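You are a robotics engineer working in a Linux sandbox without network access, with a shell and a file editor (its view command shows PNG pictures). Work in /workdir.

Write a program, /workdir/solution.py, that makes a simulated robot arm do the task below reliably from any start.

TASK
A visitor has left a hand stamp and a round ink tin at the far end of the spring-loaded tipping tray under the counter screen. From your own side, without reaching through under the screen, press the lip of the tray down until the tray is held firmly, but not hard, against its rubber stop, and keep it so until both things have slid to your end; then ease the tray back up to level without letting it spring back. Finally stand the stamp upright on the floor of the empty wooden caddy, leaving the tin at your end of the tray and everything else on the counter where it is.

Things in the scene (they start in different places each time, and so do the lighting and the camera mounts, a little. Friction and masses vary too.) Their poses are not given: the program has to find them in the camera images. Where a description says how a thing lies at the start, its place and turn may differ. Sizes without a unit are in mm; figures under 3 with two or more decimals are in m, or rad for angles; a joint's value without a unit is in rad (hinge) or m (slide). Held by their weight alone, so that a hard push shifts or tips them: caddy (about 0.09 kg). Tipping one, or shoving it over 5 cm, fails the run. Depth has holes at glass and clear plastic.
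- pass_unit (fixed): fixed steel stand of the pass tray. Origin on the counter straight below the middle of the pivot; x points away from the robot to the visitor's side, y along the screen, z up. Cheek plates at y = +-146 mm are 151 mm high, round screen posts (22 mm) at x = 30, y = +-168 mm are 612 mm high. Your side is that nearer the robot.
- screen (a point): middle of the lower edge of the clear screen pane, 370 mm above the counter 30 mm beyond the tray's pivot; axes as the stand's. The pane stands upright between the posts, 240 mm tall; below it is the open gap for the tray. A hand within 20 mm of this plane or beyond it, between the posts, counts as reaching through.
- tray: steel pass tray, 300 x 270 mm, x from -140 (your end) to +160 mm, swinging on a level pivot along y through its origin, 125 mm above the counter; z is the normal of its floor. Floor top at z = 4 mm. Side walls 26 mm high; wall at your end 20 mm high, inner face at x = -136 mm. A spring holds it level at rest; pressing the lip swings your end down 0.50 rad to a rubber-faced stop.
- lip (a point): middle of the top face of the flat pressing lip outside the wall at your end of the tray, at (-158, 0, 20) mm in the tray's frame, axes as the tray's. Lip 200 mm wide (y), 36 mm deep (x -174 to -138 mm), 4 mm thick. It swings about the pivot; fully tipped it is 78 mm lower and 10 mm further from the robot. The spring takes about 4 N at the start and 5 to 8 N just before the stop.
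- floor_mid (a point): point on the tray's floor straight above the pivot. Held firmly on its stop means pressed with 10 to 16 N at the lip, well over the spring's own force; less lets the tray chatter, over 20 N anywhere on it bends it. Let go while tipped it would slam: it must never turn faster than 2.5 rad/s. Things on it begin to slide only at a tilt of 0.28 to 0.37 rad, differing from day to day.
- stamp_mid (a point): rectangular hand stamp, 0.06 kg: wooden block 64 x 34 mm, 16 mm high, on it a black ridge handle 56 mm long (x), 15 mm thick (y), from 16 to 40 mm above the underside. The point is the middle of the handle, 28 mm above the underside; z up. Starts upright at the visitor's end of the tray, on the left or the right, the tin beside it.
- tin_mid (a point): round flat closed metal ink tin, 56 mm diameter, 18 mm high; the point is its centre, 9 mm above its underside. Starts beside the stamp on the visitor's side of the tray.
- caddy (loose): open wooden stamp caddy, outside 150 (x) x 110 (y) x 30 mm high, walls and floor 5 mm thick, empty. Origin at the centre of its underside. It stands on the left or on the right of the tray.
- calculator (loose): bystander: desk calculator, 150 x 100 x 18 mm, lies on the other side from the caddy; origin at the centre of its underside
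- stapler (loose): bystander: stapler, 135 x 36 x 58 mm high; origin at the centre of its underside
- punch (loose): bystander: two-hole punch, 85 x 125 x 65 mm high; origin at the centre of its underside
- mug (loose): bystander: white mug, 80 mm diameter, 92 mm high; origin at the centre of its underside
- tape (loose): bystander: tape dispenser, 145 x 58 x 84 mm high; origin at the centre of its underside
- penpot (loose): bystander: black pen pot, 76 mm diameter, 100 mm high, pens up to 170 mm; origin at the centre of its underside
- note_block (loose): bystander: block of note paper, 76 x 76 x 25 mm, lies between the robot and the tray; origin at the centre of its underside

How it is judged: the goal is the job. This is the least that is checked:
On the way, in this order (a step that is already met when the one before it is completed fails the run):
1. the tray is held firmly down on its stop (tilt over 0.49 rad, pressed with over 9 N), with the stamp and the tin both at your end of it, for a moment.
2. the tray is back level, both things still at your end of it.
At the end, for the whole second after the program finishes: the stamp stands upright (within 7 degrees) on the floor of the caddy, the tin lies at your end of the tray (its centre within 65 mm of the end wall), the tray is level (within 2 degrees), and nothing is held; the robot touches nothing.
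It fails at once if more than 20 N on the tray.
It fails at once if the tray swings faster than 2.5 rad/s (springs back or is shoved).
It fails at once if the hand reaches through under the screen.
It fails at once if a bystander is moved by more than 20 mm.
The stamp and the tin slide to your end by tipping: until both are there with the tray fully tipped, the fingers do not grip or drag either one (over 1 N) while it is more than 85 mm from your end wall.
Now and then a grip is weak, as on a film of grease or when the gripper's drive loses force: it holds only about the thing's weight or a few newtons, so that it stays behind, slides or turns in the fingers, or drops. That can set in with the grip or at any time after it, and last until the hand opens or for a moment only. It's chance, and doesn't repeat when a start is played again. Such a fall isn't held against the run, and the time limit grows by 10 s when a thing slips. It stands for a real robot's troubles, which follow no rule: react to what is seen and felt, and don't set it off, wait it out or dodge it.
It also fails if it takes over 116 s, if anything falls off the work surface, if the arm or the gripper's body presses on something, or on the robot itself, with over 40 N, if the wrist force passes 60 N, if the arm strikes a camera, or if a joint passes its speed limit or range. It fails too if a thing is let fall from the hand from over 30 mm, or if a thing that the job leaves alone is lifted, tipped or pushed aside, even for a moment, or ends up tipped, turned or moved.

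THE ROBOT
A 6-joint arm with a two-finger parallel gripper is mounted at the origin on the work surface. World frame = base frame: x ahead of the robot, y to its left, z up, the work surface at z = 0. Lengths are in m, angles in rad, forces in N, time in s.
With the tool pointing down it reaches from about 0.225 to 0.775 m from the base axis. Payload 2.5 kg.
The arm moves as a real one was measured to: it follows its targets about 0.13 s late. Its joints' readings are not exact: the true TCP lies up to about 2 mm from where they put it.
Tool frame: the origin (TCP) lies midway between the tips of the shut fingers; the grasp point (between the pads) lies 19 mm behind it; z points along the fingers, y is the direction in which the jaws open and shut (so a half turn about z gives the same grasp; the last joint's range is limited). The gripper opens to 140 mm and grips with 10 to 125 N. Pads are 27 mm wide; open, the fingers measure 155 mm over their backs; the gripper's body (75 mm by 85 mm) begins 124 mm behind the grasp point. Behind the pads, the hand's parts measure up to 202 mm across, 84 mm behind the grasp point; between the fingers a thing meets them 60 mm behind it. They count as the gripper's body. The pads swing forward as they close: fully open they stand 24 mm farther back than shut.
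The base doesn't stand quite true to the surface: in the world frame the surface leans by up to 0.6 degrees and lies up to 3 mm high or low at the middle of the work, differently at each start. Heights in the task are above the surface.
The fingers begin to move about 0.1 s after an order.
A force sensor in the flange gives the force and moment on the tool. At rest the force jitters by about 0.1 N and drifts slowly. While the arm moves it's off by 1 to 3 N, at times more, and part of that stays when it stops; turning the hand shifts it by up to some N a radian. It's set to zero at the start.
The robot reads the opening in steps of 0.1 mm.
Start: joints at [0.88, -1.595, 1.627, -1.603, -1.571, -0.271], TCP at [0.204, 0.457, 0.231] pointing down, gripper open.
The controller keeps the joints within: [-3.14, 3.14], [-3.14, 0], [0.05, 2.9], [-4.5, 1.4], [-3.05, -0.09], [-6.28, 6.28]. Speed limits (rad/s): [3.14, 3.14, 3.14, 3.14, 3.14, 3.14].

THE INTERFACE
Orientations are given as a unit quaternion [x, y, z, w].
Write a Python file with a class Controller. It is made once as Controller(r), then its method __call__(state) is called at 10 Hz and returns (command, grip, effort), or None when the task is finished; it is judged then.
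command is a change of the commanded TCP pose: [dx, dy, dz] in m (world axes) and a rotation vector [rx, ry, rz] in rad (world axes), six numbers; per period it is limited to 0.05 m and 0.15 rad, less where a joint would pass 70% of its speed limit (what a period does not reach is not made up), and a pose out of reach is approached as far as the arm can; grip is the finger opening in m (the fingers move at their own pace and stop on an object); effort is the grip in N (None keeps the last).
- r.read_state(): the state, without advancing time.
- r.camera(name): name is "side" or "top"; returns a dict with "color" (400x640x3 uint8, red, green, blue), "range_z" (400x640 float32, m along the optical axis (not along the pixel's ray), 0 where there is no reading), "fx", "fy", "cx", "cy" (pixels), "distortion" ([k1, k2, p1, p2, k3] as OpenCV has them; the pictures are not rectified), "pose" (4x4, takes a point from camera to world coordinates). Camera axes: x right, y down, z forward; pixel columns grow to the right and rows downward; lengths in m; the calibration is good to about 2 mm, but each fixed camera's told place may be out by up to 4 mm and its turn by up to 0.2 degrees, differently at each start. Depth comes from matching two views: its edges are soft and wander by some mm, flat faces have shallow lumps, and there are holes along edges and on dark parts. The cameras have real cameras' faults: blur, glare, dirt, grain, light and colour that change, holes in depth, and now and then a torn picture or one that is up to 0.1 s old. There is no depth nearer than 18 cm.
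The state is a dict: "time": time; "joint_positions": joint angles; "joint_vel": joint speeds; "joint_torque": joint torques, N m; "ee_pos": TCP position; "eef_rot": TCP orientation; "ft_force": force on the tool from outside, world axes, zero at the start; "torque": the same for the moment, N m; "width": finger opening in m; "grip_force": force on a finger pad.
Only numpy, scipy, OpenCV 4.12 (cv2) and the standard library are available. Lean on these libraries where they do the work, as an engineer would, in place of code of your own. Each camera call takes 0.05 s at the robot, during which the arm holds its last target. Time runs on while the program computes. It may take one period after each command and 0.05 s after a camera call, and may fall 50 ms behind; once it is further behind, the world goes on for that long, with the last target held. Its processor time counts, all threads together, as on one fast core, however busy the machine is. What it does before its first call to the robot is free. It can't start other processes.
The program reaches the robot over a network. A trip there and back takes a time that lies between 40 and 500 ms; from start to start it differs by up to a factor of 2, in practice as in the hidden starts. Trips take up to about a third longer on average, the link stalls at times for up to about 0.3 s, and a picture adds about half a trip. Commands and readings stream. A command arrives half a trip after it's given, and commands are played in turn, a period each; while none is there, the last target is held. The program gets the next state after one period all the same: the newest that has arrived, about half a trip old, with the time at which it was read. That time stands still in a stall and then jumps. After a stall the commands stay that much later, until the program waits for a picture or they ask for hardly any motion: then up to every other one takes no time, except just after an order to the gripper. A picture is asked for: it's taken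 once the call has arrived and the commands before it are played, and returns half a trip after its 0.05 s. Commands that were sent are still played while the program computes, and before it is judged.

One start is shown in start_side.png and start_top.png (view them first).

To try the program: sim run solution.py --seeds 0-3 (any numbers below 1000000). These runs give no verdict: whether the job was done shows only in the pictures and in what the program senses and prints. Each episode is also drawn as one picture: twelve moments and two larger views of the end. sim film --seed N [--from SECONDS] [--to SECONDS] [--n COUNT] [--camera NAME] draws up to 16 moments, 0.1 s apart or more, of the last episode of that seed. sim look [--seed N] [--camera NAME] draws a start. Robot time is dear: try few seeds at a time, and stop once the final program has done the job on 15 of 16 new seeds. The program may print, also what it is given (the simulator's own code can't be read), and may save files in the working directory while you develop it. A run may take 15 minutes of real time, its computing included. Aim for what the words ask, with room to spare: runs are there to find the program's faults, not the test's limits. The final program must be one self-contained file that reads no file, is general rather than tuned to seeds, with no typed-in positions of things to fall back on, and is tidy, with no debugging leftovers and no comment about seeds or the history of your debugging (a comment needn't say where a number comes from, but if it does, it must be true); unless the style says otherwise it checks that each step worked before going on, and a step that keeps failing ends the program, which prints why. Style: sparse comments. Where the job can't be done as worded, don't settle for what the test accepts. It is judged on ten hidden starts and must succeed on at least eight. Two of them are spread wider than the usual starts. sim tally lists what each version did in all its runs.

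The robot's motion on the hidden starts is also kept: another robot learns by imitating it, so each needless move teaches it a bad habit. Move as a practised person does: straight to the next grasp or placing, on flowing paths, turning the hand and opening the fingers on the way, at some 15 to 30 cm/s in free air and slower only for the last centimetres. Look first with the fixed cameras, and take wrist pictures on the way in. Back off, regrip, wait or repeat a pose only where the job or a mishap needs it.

View /workdir/start_side.png

View /workdir/start_top.png

```bash
cd /workdir; ls -la; sim --help; sim run --help; sim look --help; sim film --help; nproc; python3 -V
```

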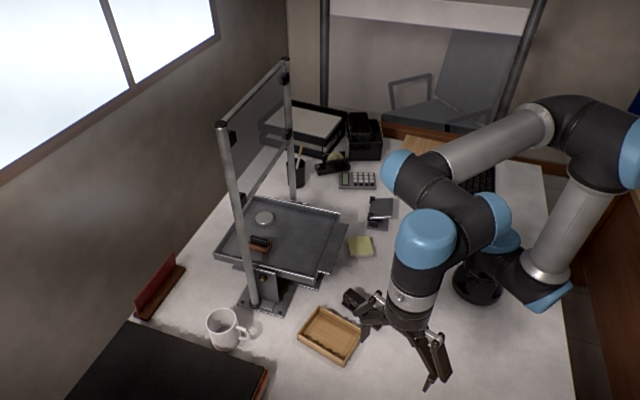

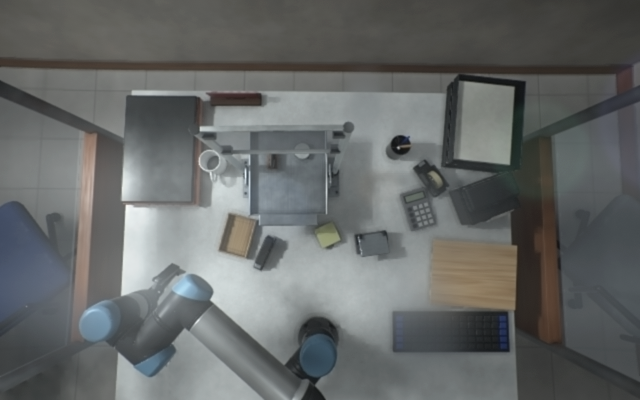

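```text
total 552
drwxr-xr-x  3 agent agent   4096 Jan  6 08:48 .
drwxr-xr-x 23 root  root    4096 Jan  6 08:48 ..
drwxr-xr-x  2 agent agent   4096 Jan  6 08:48 pics
-rw-r--r--  1 agent agent 294562 Jan  1  1970 start_side.png
-rw-r--r--  1 agent agent 255900 Jan  1  1970 start_top.png
usage: sim [-h] {run,look,film,tally} ...

positional arguments:
  {run,look,film,tally}

options:
  -h, --help            show this help message and exit
usage: sim run [-h] [--seeds SEEDS] [--film] program

positional arguments:
  program

options:
  -h, --help     show this help message and exit
  --seeds SEEDS
  --film
usage: sim look [-h] [--seed SEED] [--camera CAMERA]

options:
  -h, --help       show this help message and exit
  --seed SEED
  --camera CAMERA
usage: sim film [-h] [--seed SEED] [--from START] [--to STOP] [--n N]
                [--camera CAMERA]

options:
  -h, --help       show this help message and exit
  --seed SEED
  --from START
  --to STOP
  --n N
  --camera CAMERA
4
Python 3.13.15
```

```bash
cd /workdir; mkdir -p data; cat > cap.py <<'E'
import numpy as np, pickle, time, os
class Controller:
    def __init__(s,r):
        s.r=r
    def __call__(s,st):
        d={'st':st,'f':[]}
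        for k in range(2):
            for n in ('side','top'):
                c=s.r.camera(n); d['f'].append((n,c)); print(n,s.r.read_state()['time'])
        print(st)
        pickle.dump(d,open('data/cap_%d.pkl'%time.time_ns(),'wb'))
        return None
E
sim run cap.py --seeds 0-7; ls -la data pics
```

```text
seed 0: ran (2.57 s)
  peaks (forces smoothed over 0.04 s; joint_speed as a share of its limit): {'wrist_N': 0.02, 'joint_speed': 0.0}
  printed:
    side 0.2167
    top 0.5667
    side 0.8667
    top 1.1583
    {'time': 0.0, 'joint_positions': array([ 0.879696, -1.5945  ,  1.627212, -1.6035  , -1.5708  , -0.27132 ]), 'joint_vel': array([ 7.13443285e-04, -4.48687811e-04, -1.53970321e-03, -2.19150921e-05,
           -8.31471120e-04,  7.56842233e-05]), 'joint_torque': array([ 1.10115321e-03, -2.27758694e+01, -2.36855124e+01, -2.64929175e+00,
           -1.28950891e-02,  1.06285786e-02]), 'ee_pos': array([0.2037856 , 0.45659146, 0.23119296]), 'eef_rot': array([ 8.38915926e-01,  5.44261030e-01, -3.42216132e-06,  2.99929978e-06]), 'ft_force': array([0., 0., 0.]), 'torque': array([-3.89479293e-05, -5.48009808e-04,  3.31496832e-04]), 'grip_force': 0.0, 'width': 0.14006}
seed 1: ran (3.36 s)
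  peaks (forces smoothed over 0.04 s; joint_speed as a share of its limit): {'wrist_N': 0.04, 'joint_speed': 0.0}
  printed:
    side 0.35
    top 0.8667
    side 1.375
    top 1.9167
    {'time': 0.0, 'joint_positions': array([ 0.879696, -1.5945  ,  1.6272  , -1.603512, -1.5708  , -0.271296]), 'joint_vel': array([-0.00016828,  0.00033165, -0.00088356, -0.00073795,  0.00157618,
            0.0012505 ]), 'joint_torque': array([-2.06847413e-01, -2.23853889e+01, -2.36979885e+01, -2.66458125e+00,
            1.21610778e-02,  2.47459337e-02]), 'ee_pos': array([0.20379095, 0.45659794, 0.23120006]), 'eef_rot': array([ 8.38922457e-01,  5.44250963e-01,  8.02691726e-06, -5.95019173e-07]), 'ft_force': array([0., 0., 0.]), 'torque': array([0.00635175, 0.00423425, 0.00239341]), 'grip_force': 0.0, 'width': 0.14006}
seed 2: ran (2.74 s)
  peaks (forces smoothed over 0.04 s; joint_speed as a share of its limit): {'wrist_N': 0.03, 'joint_speed': 0.0}
  printed:
    side 0.275
    top 0.6333
    side 0.975
    top 1.3333
    {'time': 0.0, 'joint_positions': array([ 0.879708, -1.5945  ,  1.627212, -1.6035  , -1.570812, -0.271284]), 'joint_vel': array([-0.00040976, -0.00054622,  0.00058986,  0.00071963,  0.0007563 ,
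           -0.00088476]), 'joint_torque': array([ 5.26312488e-02, -2.29331228e+01, -2.36806357e+01, -2.64562404e+00,
           -9.32947695e-03, -1.91382759e-02]), 'ee_pos': array([0.2037833 , 0.45659128, 0.23119296]), 'eef_rot': array([ 8.38922457e-01,  5.44250963e-01, -1.62484063e-06,  8.72388164e-06]), 'ft_force': array([0., 0., 0.]), 'torque': array([-9.75064967e-05,  9.22769820e-04,  6.95854679e-04]), 'grip_force': 0.0, 'width': 0.14006}
seed 3: ran (3.28 s)
  peaks (forces smoothed over 0.04 s; joint_speed as a share of its limit): {'wrist_N': 0.03, 'joint_speed': 0.0}
  printed:
    side 0.3333
    top 0.875
    side 1.35
    top 1.8333
    {'time': 0.0, 'joint_positions': array([ 0.879708, -1.5945  ,  1.6272  , -1.6035  , -1.570788, -0.271296]), 'joint_vel': array([-7.07598438e-04,  4.90275974e-04,  4.43694848e-05,  8.62715583e-04,
           -8.69546823e-04, -6.29513747e-04]), 'joint_torque': array([ 2.66712782e-01, -2.30613175e+01, -2.36806050e+01, -2.61166611e+00,
            2.00595846e-02, -3.77045150e-03]), 'ee_pos': array([0.20377967, 0.45659983, 0.23119886]), 'eef_rot': array([ 8.38919192e-01,  5.44255997e-01,  5.05188823e-07, -4.52236349e-06]), 'ft_force': array([0., 0., 0.]), 'torque': array([-0.00500038,  0.0007832 ,  0.00381191]), 'grip_force': 0.0, 'width': 0.14006}
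seed 4: ran (2.58 s)
  peaks (forces smoothed over 0.04 s; joint_speed as a share of its limit): {'wrist_N': 0.04, 'joint_speed': 0.0}
  printed:
    side 0.2583
    top 0.55
    side 0.8667
    top 1.1833
    {'time': 0.0, 'joint_positions': array([ 0.879708, -1.5945  ,  1.6272  , -1.603488, -1.5708  , -0.271296]), 'joint_vel': array([-8.87267660e-05,  2.12382757e-04, -3.23732557e-04, -6.43365624e-04,
           -3.93903297e-04,  1.55288674e-04]), 'joint_torque': array([-1.49290739e-01, -2.24558595e+01, -2.37172718e+01, -2.65731887e+00,
           -3.37771055e-02, -1.45858449e-02]), 'ee_pos': array([0.20378022, 0.45659402, 0.23119766]), 'eef_rot': array([ 8.38919192e-01,  5.44255997e-01, -3.42210733e-06,  2.99936138e-06]), 'ft_force': array([0., 0., 0.]), 'torque': array([ 0.00088703, -0.00165904,  0.00776348]), 'grip_force': 0.0, 'width': 0.14006}
seed 5: ran (3.47 s)
  peaks (forces smoothed over 0.04 s; joint_speed as a share of its limit): {'wrist_N': 0.02, 'joint_speed': 0.0}
  printed:
    side 0.4583
    top 1.0083
    side 1.5
    top 1.9833
    {'time': 0.0, 'joint_positions': array([ 0.879708, -1.5945  ,  1.6272  , -1.603512, -1.570788, -0.271308]), 'joint_vel': array([ 0.00043225,  0.00130062, -0.00090688, -0.00091109,  0.00044375,
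            0.00035858]), 'joint_torque': array([-7.99326456e-03, -2.30028581e+01, -2.37131023e+01, -2.62252060e+00,
           -4.53840715e-02,  1.23791788e-02]), 'ee_pos': array([0.2037823 , 0.45660301, 0.23120006]), 'eef_rot': array([ 8.38915926e-01,  5.44261030e-01,  6.22973725e-06, -6.31954046e-06]), 'ft_force': array([0., 0., 0.]), 'torque': array([-0.0074715 , -0.00262781, -0.00063742]), 'grip_force': 0.0, 'width': 0.14006}
seed 6: ran (2.86 s)
  peaks (forces smoothed over 0.04 s; joint_speed as a share of its limit): {'wrist_N': 0.02, 'joint_speed': 0.0}
  printed:
    side 0.2833
    top 0.65
    side 0.95
    top 1.4417
    {'time': 0.0, 'joint_positions': array([ 0.879696, -1.594512,  1.6272  , -1.6035  , -1.570812, -0.271284]), 'joint_vel': array([-0.00055579,  0.00115909,  0.00132847, -0.00170781,  0.00046874,
            0.00024208]), 'joint_torque': array([-1.97551105e-01, -2.25391160e+01, -2.37073634e+01, -2.62854041e+00,
            9.36938647e-03,  1.19117662e-02]), 'ee_pos': array([0.20379098, 0.4565915 , 0.23120464]), 'eef_rot': array([8.38925723e-01, 5.44245930e-01, 9.82412804e-06, 5.12944317e-06]), 'ft_force': array([0., 0., 0.]), 'torque': array([ 0.00092412, -0.00500005,  0.00344772]), 'grip_force': 0.0, 'width': 0.14006}
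seed 7: ran (2.61 s)
  peaks (forces smoothed over 0.04 s; joint_speed as a share of its limit): {'wrist_N': 0.03, 'joint_speed': 0.0}
  printed:
    side 0.225
    top 0.5833
    side 0.8833
    top 1.2083
    {'time': 0.0, 'joint_positions': array([ 0.879696, -1.5945  ,  1.6272  , -1.603512, -1.5708  , -0.271308]), 'joint_vel': array([-0.00059476,  0.00013202,  0.00043839, -0.00029149,  0.00098577,
           -0.0009963 ]), 'joint_torque': array([  0.12963922, -23.0445848 , -23.69662869,  -2.57936074,
            -0.02670386,  -0.03692921]), 'ee_pos': array([0.20379095, 0.45659794, 0.23120006]), 'eef_rot': array([ 8.38919192e-01,  5.44255997e-01,  8.02692083e-06, -5.94971012e-07]), 'ft_force': array([0., 0., 0.]), 'torque': array([ 0.00589218, -0.00205377, -0.00544027]), 'grip_force': 0.0, 'width': 0.14006}
8 run
data:
total 56040
drwxr-xr-x 2 agent agent    4096 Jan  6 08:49 .
drwxr-xr-x 4 agent agent    4096 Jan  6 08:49 ..
-rw-r--r-- 1 agent agent 7170393 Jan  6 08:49 cap_1799225384228102845.pkl
-rw-r--r-- 1 agent agent 7170393 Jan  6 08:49 cap_1799225384308434252.pkl
-rw-r--r-- 1 agent agent 7170393 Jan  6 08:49 cap_1799225384409438665.pkl
-rw-r--r-- 1 agent agent 7170393 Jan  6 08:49 cap_1799225384779225299.pkl
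-rw-r--r-- 1 agent agent 7170393 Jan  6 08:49 cap_1799225389882723049.pkl
-rw-r--r-- 1 agent agent 7170393 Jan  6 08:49 cap_1799225390269527066.pkl
-rw-r--r-- 1 agent agent 7170393 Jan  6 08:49 cap_1799225390411533728.pkl
-rw-r--r-- 1 agent agent 7170393 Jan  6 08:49 cap_1799225390742925175.pkl

pics:
total 8
drwxr-xr-x 2 agent agent 4096 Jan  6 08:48 .
drwxr-xr-x 4 agent agent 4096 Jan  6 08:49 ..
```

```bash
cd /workdir; cat > v.py <<'E'
import numpy as np, pickle, glob, cv2
np.set_printoptions(precision=4,suppress=True)
fs=sorted(glob.glob('data/cap_*.pkl'))
D=[pickle.load(open(f,'rb')) for f in fs]
for n,c in D[0]['f'][:2]+D[1]['f'][:2]:
    print(n,{k:v for k,v in c.items() if k not in('color','range_z')})
for j,n in enumerate(('side','top')):
    ims=[cv2.resize(d['f'][j][1]['color'][40:380,130:510] if j==0 else d['f'][j][1]['color'][70:320,160:460],(480,420),interpolation=cv2.INTER_CUBIC) for d in D]
    cv2.imwrite(f'pics/all_{n}.png',np.vstack([np.hstack(ims[:4]),np.hstack(ims[4:])])[...,::-1])
E
python3 v.py
```

View /workdir/pics/all_top.png

View /workdir/pics/all_side.png

```text
side {'fx': 390.7, 'fy': 390.15, 'cx': 324.14, 'cy': 202.49, 'distortion': array([-0.0551,  0.0623, -0.0006,  0.0009, -0.0206]), 'pose': array([[-0.9533, -0.2002,  0.2263,  0.2364],
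       [-0.3022,  0.6327, -0.713 ,  0.8598],
       [-0.0005, -0.7481, -0.6636,  1.0236],
       [ 0.    ,  0.    ,  0.    ,  1.    ]])}
top {'fx': 354.90000000000003, 'fy': 354.90000000000003, 'cx': 319.5, 'cy': 199.5, 'distortion': array([-0.05,  0.06,  0.  ,  0.  ,  0.  ]), 'pose': array([[ 0.0149, -0.995 ,  0.0992,  0.3822],
       [-0.9997, -0.0167, -0.0182,  0.0213],
       [ 0.0198, -0.0989, -0.9949,  1.3809],
       [ 0.    ,  0.    ,  0.    ,  1.    ]])}
side {'fx': 390.7, 'fy': 390.15, 'cx': 324.14, 'cy': 202.49, 'distortion': array([-0.0551,  0.0623, -0.0006,  0.0009, -0.0206]), 'pose': array([[-0.9565, -0.183 ,  0.2272,  0.2128],
       [-0.2917,  0.6053, -0.7406,  0.8688],
       [-0.002 , -0.7747, -0.6323,  0.9803],
       [ 0.    ,  0.    ,  0.    ,  1.    ]])}
top {'fx': 354.90000000000003, 'fy': 354.90000000000003, 'cx': 319.5, 'cy': 199.5, 'distortion': array([-0.05,  0.06,  0.  ,  0.  ,  0.  ]), 'pose': array([[ 0.0234, -0.9967,  0.0779,  0.3842],
       [-0.9997, -0.0224,  0.0141,  0.01  ],
       [-0.0123, -0.0782, -0.9969,  1.3796],
       [ 0.    ,  0.    ,  0.    ,  1.    ]])}
```

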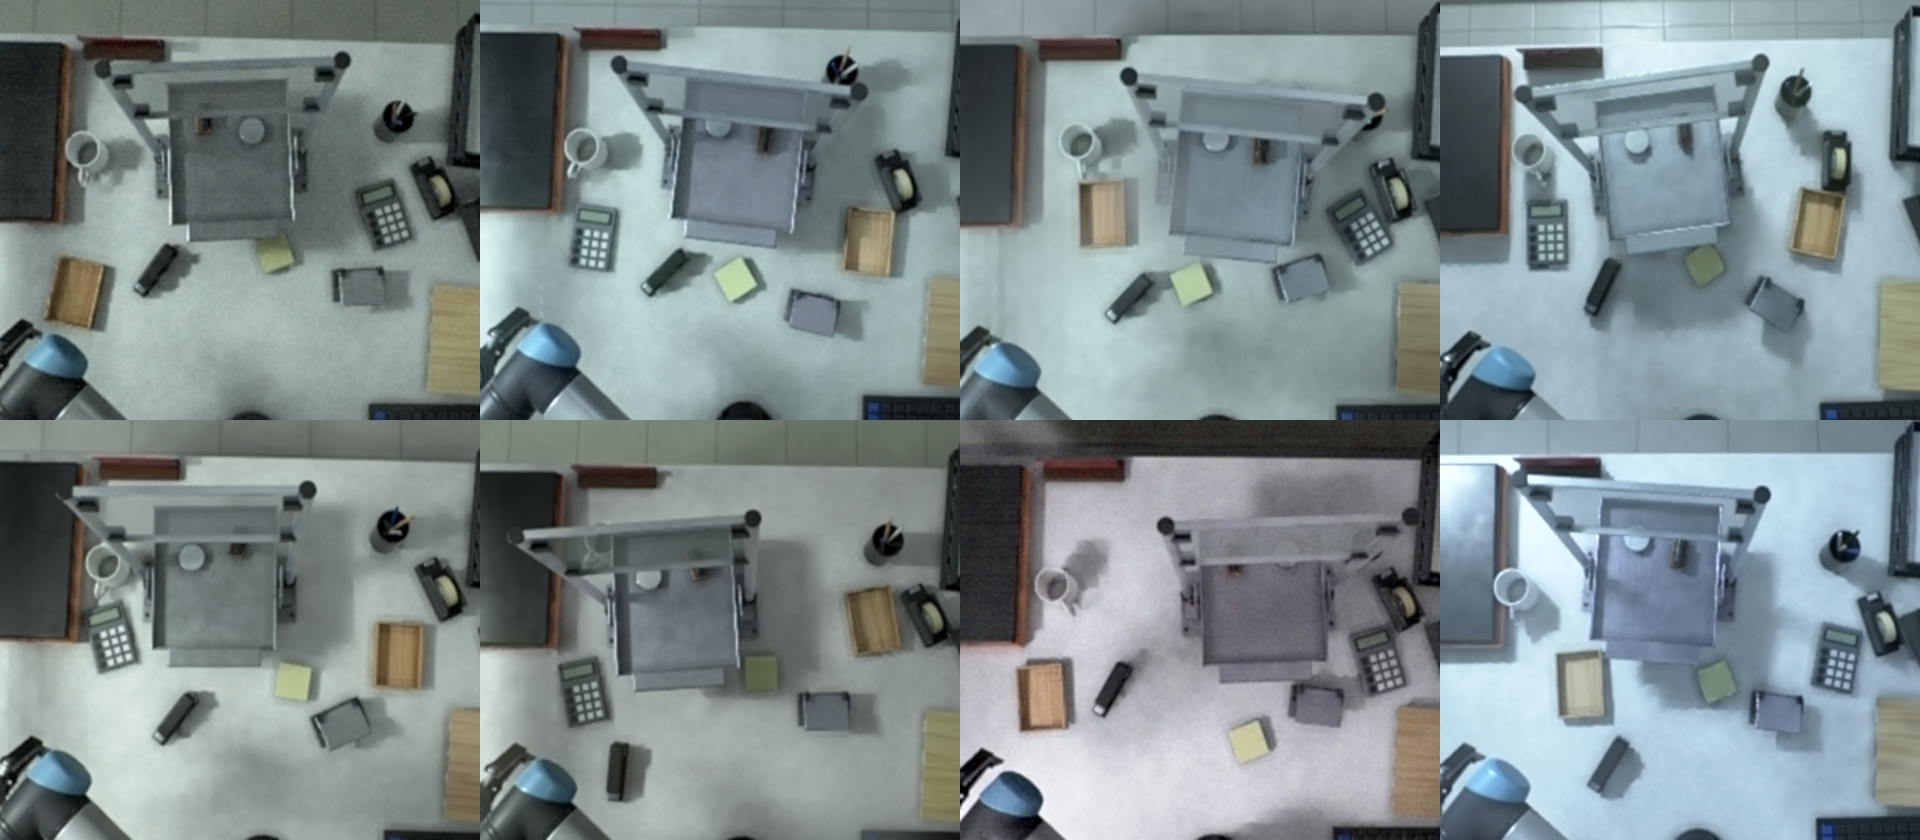

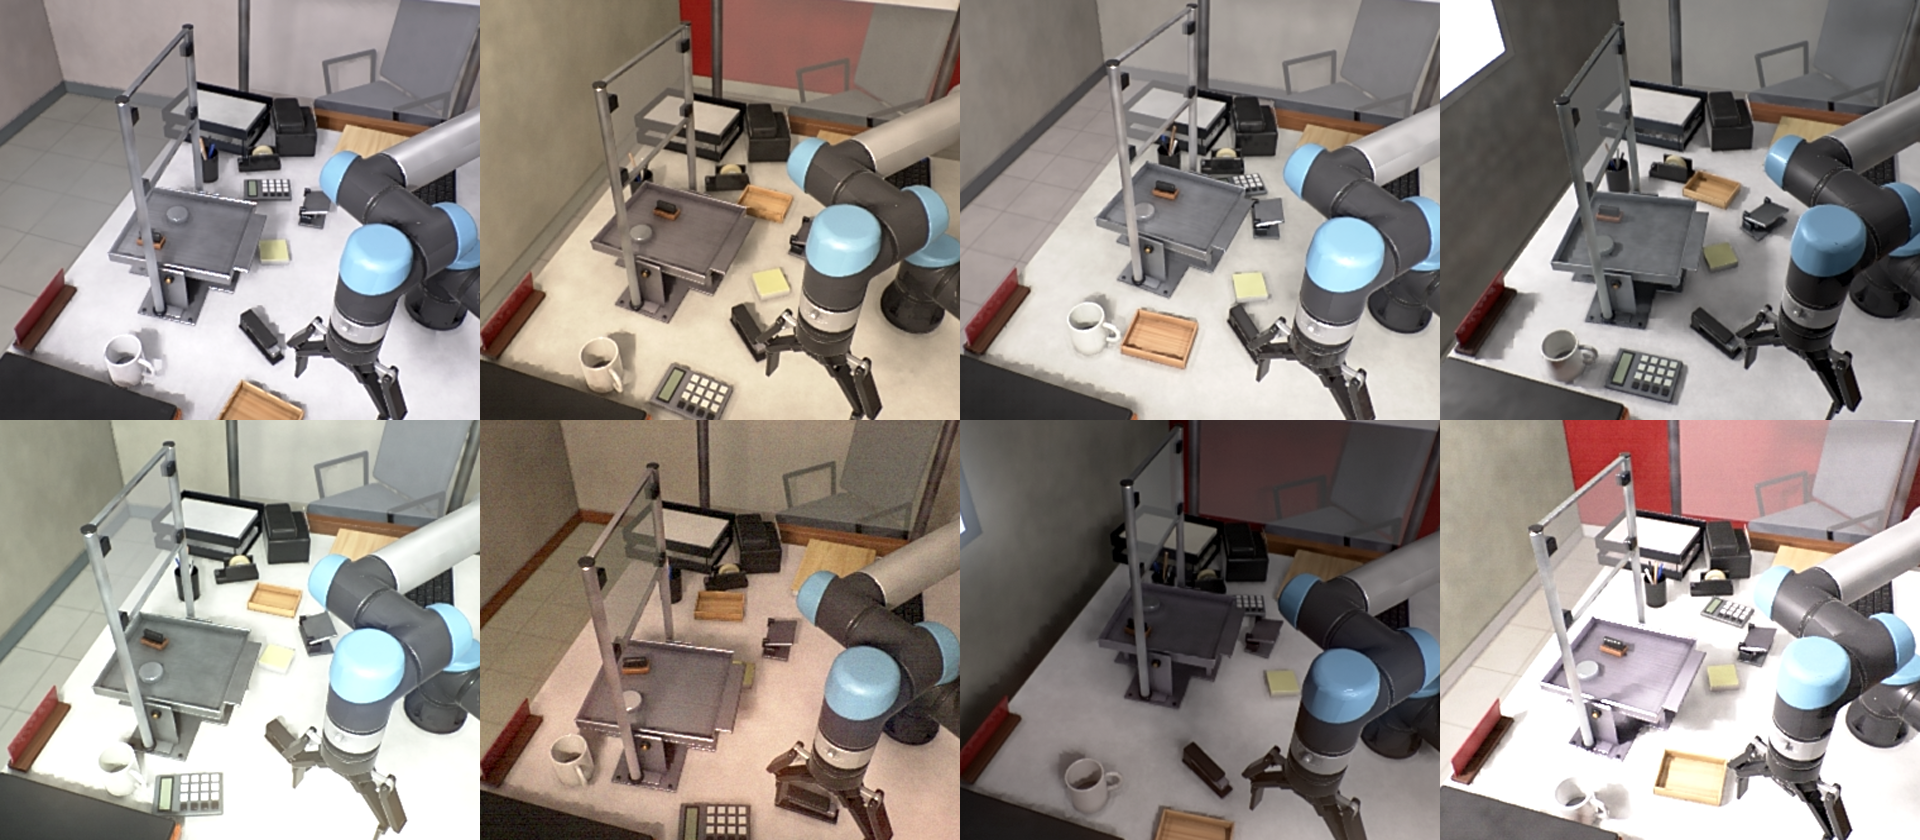

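```bash
cd /workdir; cat > u.py <<'E'
import numpy as np, pickle, glob, cv2
np.set_printoptions(precision=4,suppress=True,linewidth=200)
def cloud(c):
    K=np.array([[c['fx'],0,c['cx']],[0,c['fy'],c['cy']],[0,0,1]])
    u,v=np.meshgrid(np.arange(640.),np.arange(400.))
    n=cv2.undistortPoints(np.stack([u,v],-1).reshape(-1,1,2),K,np.array(c['distortion'])).reshape(400,640,2)
    z=c['range_z']
    P=np.dstack([n*z[...,None],z])@c['pose'][:3,:3].T+c['pose'][:3,3]
    P[z<=0]=np.nan
    return P
def col(h,lo,hi):
    im=cv2.applyColorMap(np.clip(np.nan_to_num((h-lo)/(hi-lo))*255,0,255).astype(np.uint8),cv2.COLORMAP_TURBO); im[np.isnan(h)]=0; return im
E
cat > v.py <<'E'
from u import *
fs=sorted(glob.glob('data/cap_*.pkl'))
D=[pickle.load(open(f,'rb')) for f in fs]
for j,n in enumerate(('side','top')):
    ims=[]
    for d in D:
        h=col(cloud(d['f'][j][1])[...,2],-.01,.18)
        ims.append(cv2.resize(h[60:400,130:510] if j==0 else h[70:320,160:460],(480,420),interpolation=cv2.INTER_NEAREST))
    cv2.imwrite(f'pics/all_{n}.png',np.vstack([np.hstack(ims[:4]),np.hstack(ims[4:])]))
E
python3 v.py
```

View /workdir/pics/all_top.png

View /workdir/pics/all_side.png

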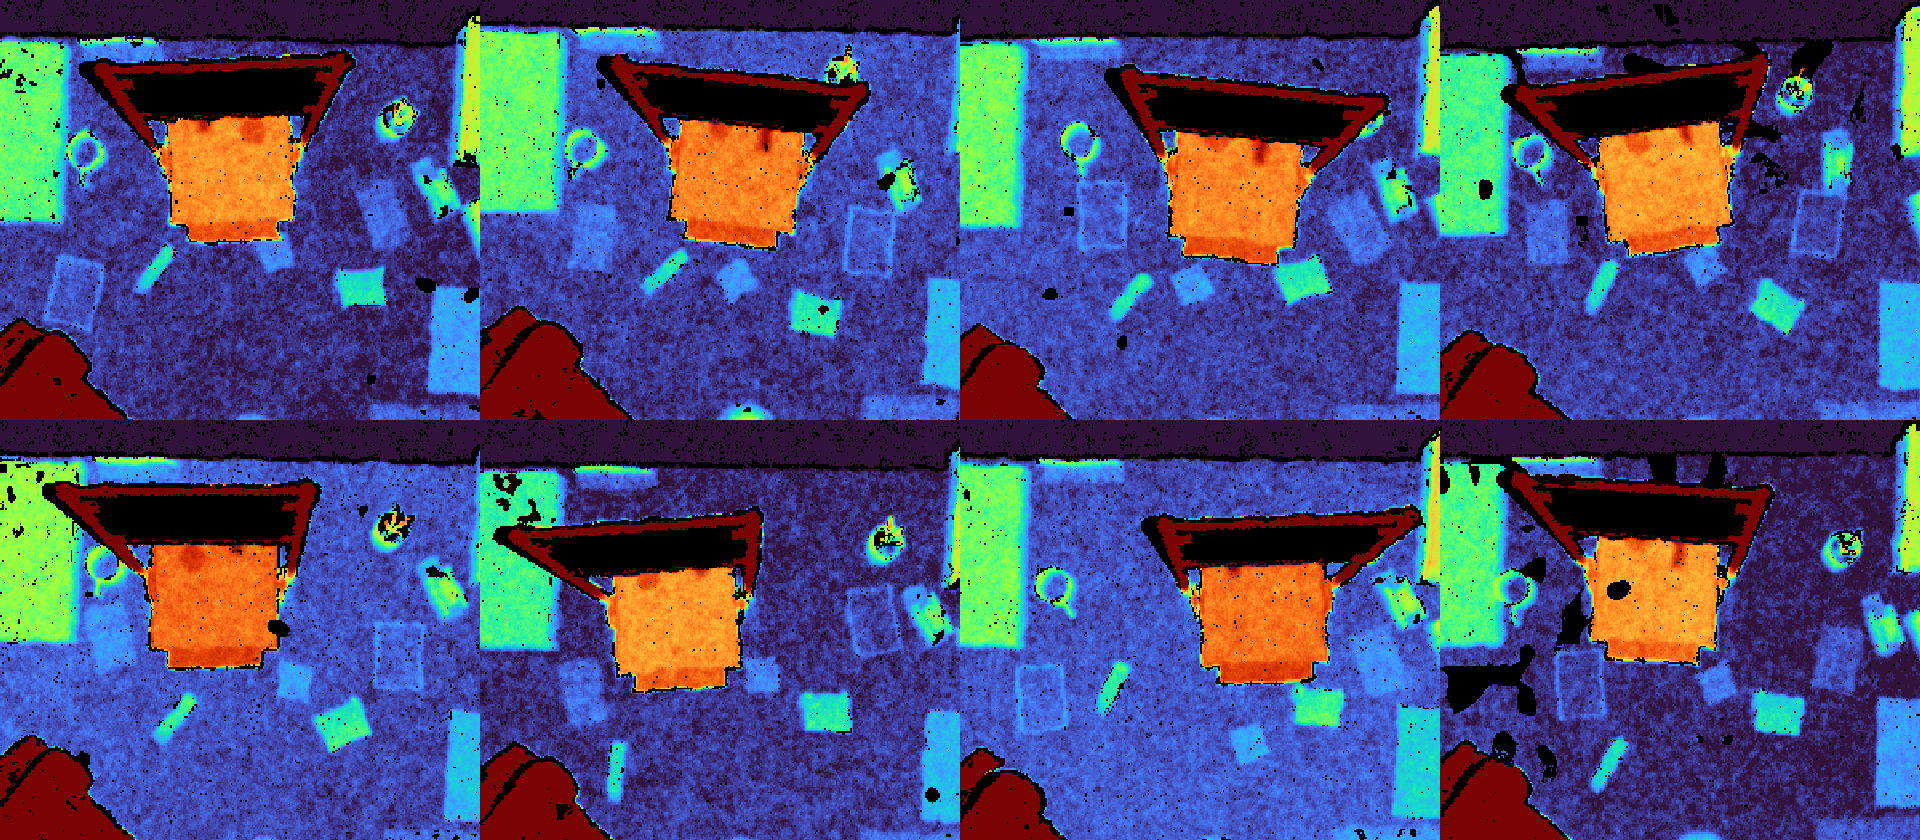

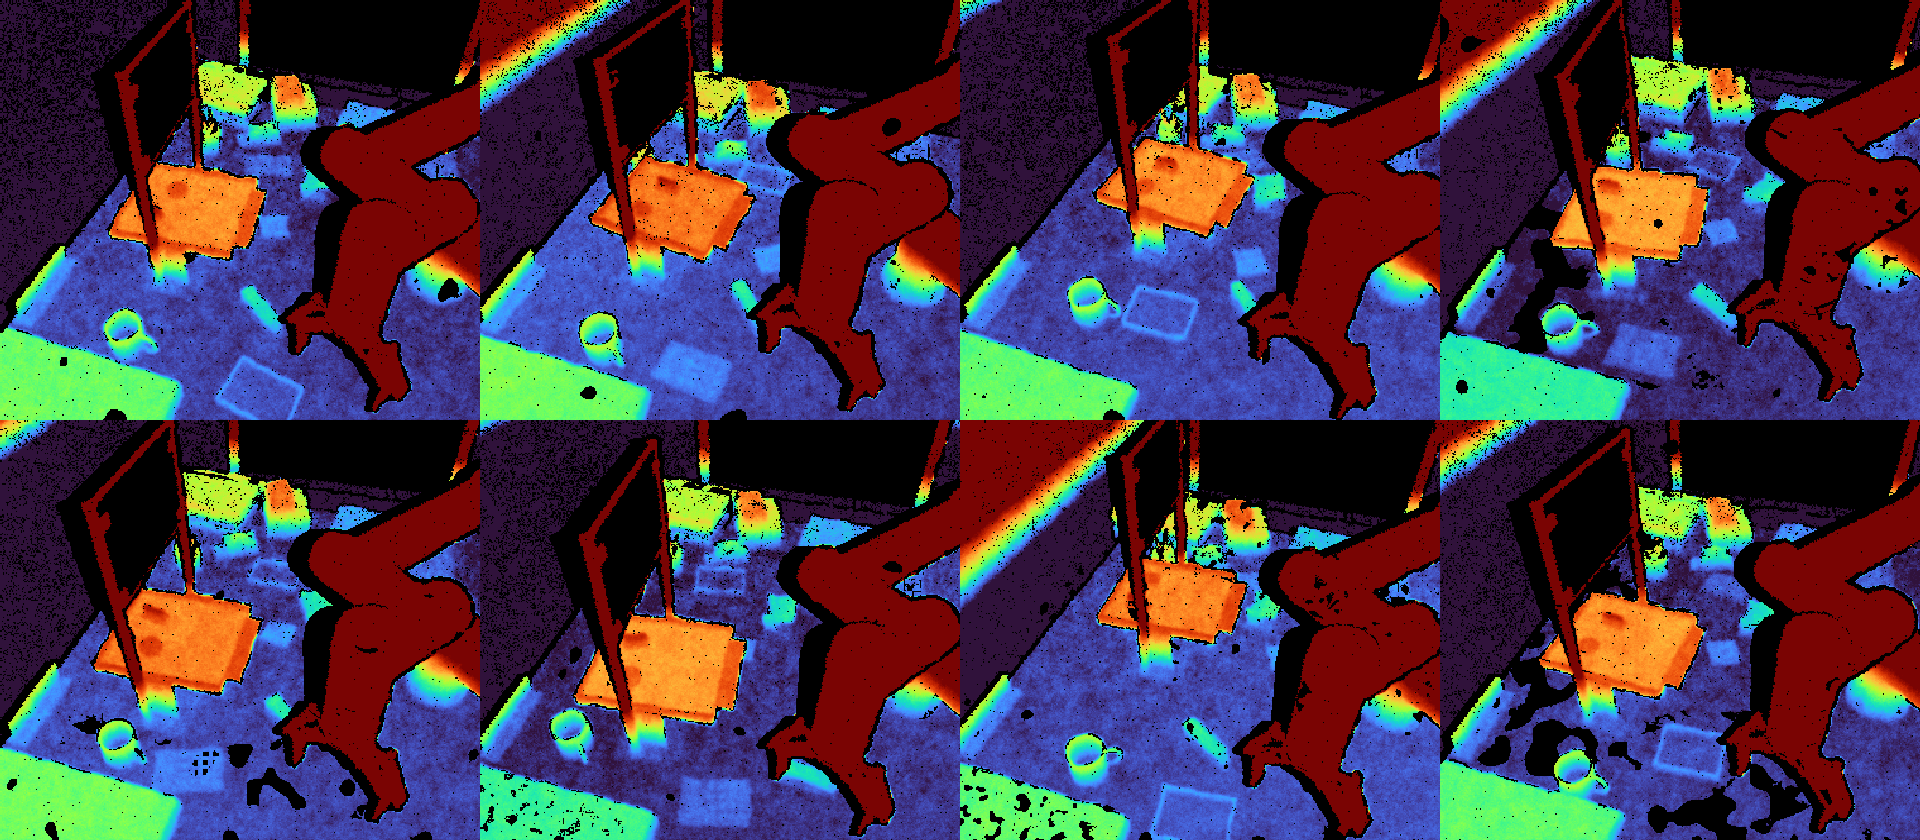

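```bash
cd /workdir; cat > v.py <<'E'
from u import *
fs=sorted(glob.glob('data/cap_*.pkl'))
D=[pickle.load(open(f,'rb')) for f in fs]
for d in D:
  for n,c in d['f']:
    P=cloud(c).reshape(-1,3); P=P[np.isfinite(P[:,2])]
    P=P[(abs(P[:,0]-.42)<.3)&(abs(P[:,1])<.45)&(abs(P[:,2])<.03)]
    A=np.c_[P[:,0]-.45,P[:,1],np.ones(len(P))]; k=np.array([0,0,np.median(P[:,2])])
    for t in(.012,.008,.006,.006):
        m=abs(A@k-P[:,2])<t; k=np.linalg.lstsq(A[m],P[m,2],rcond=None)[0]
    print(n,k*1000,(A@k-P[:,2])[m].std().round(4),c['pose'][:3,3],end=' | ' if n=='side' else '\n')
  print()
E
python3 v.py
```

```text
side [8.6324 9.4513 0.2426] 0.0029 [0.2364 0.8598 1.0236] | top [ 5.6355  6.4178 -1.2223] 0.0031 [0.3822 0.0213 1.3809]
side [7.3055 8.3471 0.8891] 0.0029 [0.2364 0.8598 1.0236] | top [ 3.5277  6.3493 -1.3068] 0.0031 [0.3822 0.0213 1.3809]

side [12.5356 -2.3989  5.9669] 0.0028 [0.2128 0.8688 0.9803] | top [11.2542  0.1475  3.134 ] 0.0031 [0.3842 0.01   1.3796]
side [11.2447 -2.6386  6.0329] 0.0028 [0.2128 0.8688 0.9803] | top [11.8061  0.5457  3.1165] 0.0031 [0.3842 0.01   1.3796]

side [-0.8219  4.4452  2.7455] 0.0028 [0.2431 0.8442 0.9905] | top [1.8963 6.6329 2.7526] 0.0031 [ 0.3902 -0.0044  1.3585]
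side [0.0372 4.4493 2.7178] 0.0028 [0.2431 0.8442 0.9905] | top [2.326  6.7567 2.7648] 0.0031 [ 0.3902 -0.0044  1.3585]

side [-6.2371 -4.1913 -2.6729] 0.0028 [0.2507 0.8647 0.9987] | top [-7.2361  2.528  -1.1786] 0.0031 [0.3864 0.0138 1.3793]
side [-6.4888 -2.2562 -3.0582] 0.0028 [0.2507 0.8647 0.9987] | top [-7.555   2.2112 -1.1431] 0.0031 [0.3864 0.0138 1.3793]

side [9.8338 8.1271 2.0211] 0.0028 [0.2203 0.8361 1.0092] | top [9.1953 6.5146 7.4198] 0.0031 [ 0.3659 -0.0064  1.3628]
side [9.4229 8.4989 2.1668] 0.0028 [0.2203 0.8361 1.0092] | top [9.1251 7.1346 7.6547] 0.0031 [ 0.3659 -0.0064  1.3628]

side [-6.4046 -1.1392 -2.0619] 0.0028 [0.2641 0.8395 1.0147] | top [-5.9852 -2.0031 -1.39  ] 0.0031 [0.3837 0.0026 1.3864]
side [-5.6537 -0.5425 -1.8895] 0.0028 [0.2641 0.8395 1.0147] | top [-4.8423 -1.784  -1.3465] 0.0031 [0.3837 0.0026 1.3864]

side [-6.5679  1.3614  4.538 ] 0.0029 [0.251  0.8466 1.0004] | top [-5.005  -0.157   8.7941] 0.0031 [ 0.4217 -0.0034  1.3737]
side [-5.0509  1.2257  4.4015] 0.0029 [0.251  0.8466 1.0004] | top [-5.5199 -0.4831  8.7751] 0.0031 [ 0.4217 -0.0034  1.3737]

side [ 4.141   9.9759 -1.2136] 0.0029 [0.2268 0.8524 1.0081] | top [ 1.0097  8.1119 -4.2861] 0.0031 [0.3841 0.0137 1.3691]
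side [ 4.971  11.0129 -1.5202] 0.0029 [0.2268 0.8524 1.0081] | top [ 0.8489  8.4532 -3.9473] 0.0031 [0.3841 0.0137 1.3691]
```

```bash
cd /workdir; cat > per.py <<'E'
import cv2
import numpy as np
from scipy.ndimage import map_coordinates
from scipy.optimize import minimize
from scipy.spatial.transform import Rotation as Rot

WORK_MID = np.array([0.45, 0.0, 0.0])
PIVOT_H = 0.125

def turn_z(a):
    c, s = np.cos(a), np.sin(a)
    return np.array([[c, -s, 0], [s, c, 0], [0, 0, 1.0]])

def lean(slope):
    return Rot.from_rotvec([slope[1], -slope[0], 0]).as_matrix()

class Camera:
    """A fixed camera, referred to the counter top as it sees it."""

    def __init__(self, shot):
        self.f = np.array([shot["fx"], shot["fy"]])
        self.c = np.array([shot["cx"], shot["cy"]])
        self.dist = np.asarray(shot["distortion"], float)
        K = np.array([[self.f[0], 0, self.c[0]], [0, self.f[1], self.c[1]], [0, 0, 1]])
        rows, cols = shot["range_z"].shape
        u, v = np.meshgrid(np.arange(cols // 4) * 4 + 1.5, np.arange(rows // 4) * 4 + 1.5)
        n = cv2.undistortPoints(np.dstack([u, v]).reshape(-1, 1, 2), K, self.dist).reshape(*u.shape, 2)
        rays = np.dstack([cv2.resize(n, (cols, rows)), np.ones((rows, cols))])
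        R, origin = shot["pose"][:3, :3], shot["pose"][:3, 3]
        p = (rays[::3, ::3] * shot["range_z"][::3, ::3, None]).reshape(-1, 3) @ R.T + origin - WORK_MID
        p = p[(abs(p) < [0.3, 0.45, 0.03]).all(1)]
        A = np.c_[p[:, :2], np.ones(len(p))]
        plane = np.array([0, 0, np.median(p[:, 2])])
        for tol in (0.012, 0.008, 0.006, 0.006):
            near = abs(A @ plane - p[:, 2]) < tol
            plane = np.linalg.lstsq(A[near], p[near, 2], rcond=None)[0]
        self.slope = plane[:2]
        L = lean(self.slope)
        self.R = L.T @ R
        self.origin = L.T @ (origin - WORK_MID) + WORK_MID
        self.scale = self.origin[2] / (self.origin[2] - plane[2])
        self.rays = (rays @ self.R.T).astype(np.float32)

    def project(self, p):
        q = (p - self.origin) @ self.R
        x, y = q[..., 0] / q[..., 2], q[..., 1] / q[..., 2]
        k1, k2, p1, p2, k3 = self.dist
        r2 = x * x + y * y
        g = 1 + r2 * (k1 + r2 * (k2 + r2 * k3))
        u = x * g + 2 * p1 * x * y + p2 * (r2 + 2 * x * x)
        v = y * g + 2 * p2 * x * y + p1 * (r2 + 2 * y * y)
        return np.stack([u, v], -1) * self.f + self.c

class View:
    def __init__(self, cam, shot):
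        self.cam = cam
        self.color = shot["color"].astype(np.float32)
        z = np.where(shot["range_z"] > 0, shot["range_z"] * cam.scale, np.nan).astype(np.float32)
        self.points = cam.rays * z[..., None] + cam.origin.astype(np.float32)
        self.height = self.points[..., 2]

    def sample(self, image, p):
        uv = self.cam.project(p).astype(np.float32)
        out = cv2.remap(image, uv.reshape(-1, uv.shape[-2], 2), None, cv2.INTER_LINEAR)
        return out.reshape(p.shape[:-1] + image.shape[2:])

def grid(xs, ys, z):
    x, y = np.meshgrid(xs, ys, indexing="ij")
    return np.dstack([x, y, np.full_like(x, z)])

def best_match(evidence, xs, ys, shape, reach, yaws):
    step = xs[1] - xs[0]
    n = int(reach / step)
    offsets = grid(*[np.arange(-n, n + 1) * step] * 2, 0.0)
    padded = np.pad(evidence.astype(np.float32), n)
    best = (-np.inf, None)
    for yaw in yaws:
        local = offsets @ turn_z(yaw)
        kernel = shape(local[..., 0], local[..., 1]).astype(np.float32)
        score = cv2.matchTemplate(padded, kernel / abs(kernel).sum(), cv2.TM_CCORR)
        i, j = np.unravel_index(score.argmax(), score.shape)
        if score[i, j] > best[0]:
            best = (score[i, j], np.array([xs[i], ys[j], yaw]))
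    return best

def tray_shape(x, y):
    def inside(m):
        return ((x > -0.14 - m) & (x < 0.16 + m) & (abs(y) < 0.135 + m)) | ((x > -0.174 - m) & (x < 0) & (abs(y) < 0.1 + m))
    return (2.0 * inside(0) - inside(0.03)) * ~inside(-0.03)

def placed(points, pose):
    """Points of a thing at each of the poses (x, y, yaw)."""
    pose = np.asarray(pose)[..., None, :]
    c, s = np.cos(pose[..., 2]), np.sin(pose[..., 2])
    x, y, z = points.T
    return np.stack([pose[..., 0] + c * x - s * y, pose[..., 1] + s * x + c * y, z + 0 * c], -1)

def climb(score, pose, step, rounds=3, n=2):
    k = np.arange(-n, n + 1)
    moves = np.stack(np.meshgrid(k, k, k), -1).reshape(-1, 3) * np.asarray(step)
    for i in range(rounds):
        poses = pose + moves / 2 ** i
        s = score(poses)
        pose = poses[s.argmax()]
    return pose, s.max()

def edge_pairs(edges, gap, spacing=0.008):
    left, right = [], []
    for a, b in np.array(edges, float):
        length = np.linalg.norm(b - a)
        p = np.linspace(a, b, int(length / spacing) + 2)
        n = np.cross([0, 0, 1], b - a) / length * gap
        left.append(p + n); right.append(p - n)
    return np.vstack(left), np.vstack(right)

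def find_tray(views):
    xs, ys = np.arange(0.15, 0.9, 0.006), np.arange(-0.45, 0.45, 0.006)
    plane = grid(xs, ys, PIVOT_H + 0.02)
    maps = [((v.height > 0.1) & (v.height < 0.18)).astype(np.float32) - (v.height < 0.1) for v in views]
    evidence = sum(v.sample(m, plane) for v, m in zip(views, maps))
    score, pose = best_match(evidence, xs, ys, tray_shape, 0.25, np.arange(-0.6, 0.61, 0.04))
    return score, pose

zl, zw = PIVOT_H + 0.02, PIVOT_H + 0.026
TRAY_EDGES = [((-.174, .1, zl), (-.174, -.1, zl)), ((-.174, -.1, zl), (-.14, -.1, zl)), ((-.14, .1, zl), (-.174, .1, zl)),
  ((-.14, -.1, zl), (-.14, -.135, zl)), ((-.14, .135, zl), (-.14, .1, zl)),
  ((-.14, -.135, zw), (-.03, -.135, zw)), ((-.03, .135, zw), (-.14, .135, zw))]
def refine(views,pose,mode):
    a,b=edge_pairs(TRAY_EDGES,.003 if mode=='c' else .005,.005)
    if mode=='c':
        ims=[np.log(v.color.mean(2)+8) for v in views]
        def sc(P):
            return sum(np.sqrt(abs(v.sample(m,placed(a,P))-v.sample(m,placed(b,P)))+.02).mean(-1) for v,m in zip(views,ims))
    else:
        ims=[cv2.GaussianBlur(((v.height > 0.1) & (v.height < 0.18)).astype(np.float32) - (v.height < 0.1),(0,0),1) for v in views]
        def sc(P):
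            return sum((v.sample(m,placed(a,P))-v.sample(m,placed(b,P))).mean(-1) for v,m in zip(views,ims))
    def sc2(P):
        P=P.copy(); P[:,0]+=.158*np.cos(P[:,2]); P[:,1]+=.158*np.sin(P[:,2]); return sc(P)
    p=pose.copy(); p[0]-=.158*np.cos(p[2]); p[1]-=.158*np.sin(p[2])
    return climb(sc2,p,[.003,.003,.015])
E
cat > v.py <<'E'
from u import *
from per import *
import time
fs=sorted(glob.glob('data/cap_*.pkl'))
D=[pickle.load(open(f,'rb')) for f in fs]
ims=[]
for d in D:
    t=time.process_time()
    vs=[View(Camera(c),c) for n,c in d['f'][:2]]
    t1=time.process_time()
    s,p=find_tray(vs)
    print(s,p,t1-t,time.process_time()-t1)
    for m in 'dc':
        print(m,*[refine(w,p,m)[0] for w in (vs[:1],vs[1:],vs)])
    for v in vs:
        q=refine([v],p,'d')[0]; q[0]+=.158*np.cos(q[2]); q[1]+=.158*np.sin(q[2])
        g=grid(np.arange(.02,-.2,-.001),np.arange(.16,-.16,-.001),zl)
        im=v.sample(v.color,placed(g.reshape(-1,3),q).reshape(g.shape)); im=np.clip(im/im.mean()*110,0,255).astype(np.uint8)
        for a,b in TRAY_EDGES:
            for P in np.linspace(a,b,4): cv2.circle(im,(int(round((.16-P[1])*1000)),int(round((.02-P[0])*1000))),1,(255,0,0),-1)
        ims.append(im)
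cv2.imwrite('pics/t.png',cv2.resize(np.vstack([np.hstack(ims[i:i+4]) for i in range(0,16,4)])[...,::-1],None,fx=1.4,fy=1.4))
E
OMP_NUM_THREADS=1 python3 v.py
```

View /workdir/pics/t.png

```text
1.0449125 [0.636 0.06  0.04 ] 0.03137041300000004 0.014937021999999966
d [0.4781 0.0552 0.0588] [0.4766 0.0499 0.0475] [0.4774 0.0499 0.055 ]
c [0.4766 0.0499 0.0625] [0.4774 0.0454 0.0475] [0.4774 0.0499 0.0625]
1.0209954 [ 0.606  0.024 -0.12 ] 0.027283732999999977 0.014287831000000084
d [ 0.4439  0.0444 -0.09  ] [ 0.4469  0.0399 -0.0937] [ 0.4454  0.0407 -0.09  ]
c [ 0.4424  0.0362 -0.0825] [ 0.4461  0.0362 -0.0937] [ 0.4439  0.0369 -0.0937]
1.0057511 [ 0.594 -0.048 -0.12 ] 0.021275294000000056 0.013875241000000038
d [ 0.4281 -0.0291 -0.0975] [ 0.4371 -0.0298 -0.0975] [ 0.4326 -0.0291 -0.0975]
c [ 0.4289 -0.0291 -0.0975] [ 0.4364 -0.0306 -0.105 ] [ 0.4296 -0.0291 -0.1012]
1.0027843 [0.612 0.084 0.12 ] 0.02062701999999994 0.014115901000000042
d [0.4559 0.0606 0.1163] [0.4544 0.0658 0.1163] [0.4551 0.0651 0.12  ]
c [0.4559 0.0598 0.1088] [0.4566 0.0658 0.1125] [0.4559 0.0636 0.1125]
1.0318031 [0.612 0.12  0.04 ] 0.019121633000000027 0.014099391000000017
d [0.4571 0.1174 0.0288] [0.4549 0.1137 0.0325] [0.4556 0.1152 0.0288]
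c [0.4556 0.1189 0.0438] [0.4541 0.1122 0.025 ] [0.4549 0.1122 0.025 ]
1.0359677 [0.576 0.156 0.08 ] 0.019903865999999937 0.013879540000000024
d [0.4185 0.1464 0.0838] [0.4178 0.1426 0.0725] [0.4185 0.1434 0.0763]
c [0.4185 0.1411 0.0763] [0.4155 0.1419 0.0613] [0.417  0.1411 0.0725]
1.039367 [ 0.594 -0.102  0.04 ] 0.020232844000000028 0.013774089999999961
d [ 0.4339 -0.1091  0.04  ] [ 0.4339 -0.1106  0.055 ] [ 0.4339 -0.1098  0.0438]
c [ 0.4354 -0.1143  0.025 ] [ 0.4346 -0.1121  0.0513] [ 0.4354 -0.1128  0.0288]
1.0142505 [ 0.618  0.09  -0.04 ] 0.02122245700000014 0.014025380999999948
d [ 0.4609  0.1046 -0.0475] [ 0.4639  0.0986 -0.0625] [ 0.4624  0.0986 -0.055 ]
c [ 0.4676  0.1046 -0.0625] [ 0.4631  0.0971 -0.0737] [ 0.4661  0.1031 -0.0587]
```

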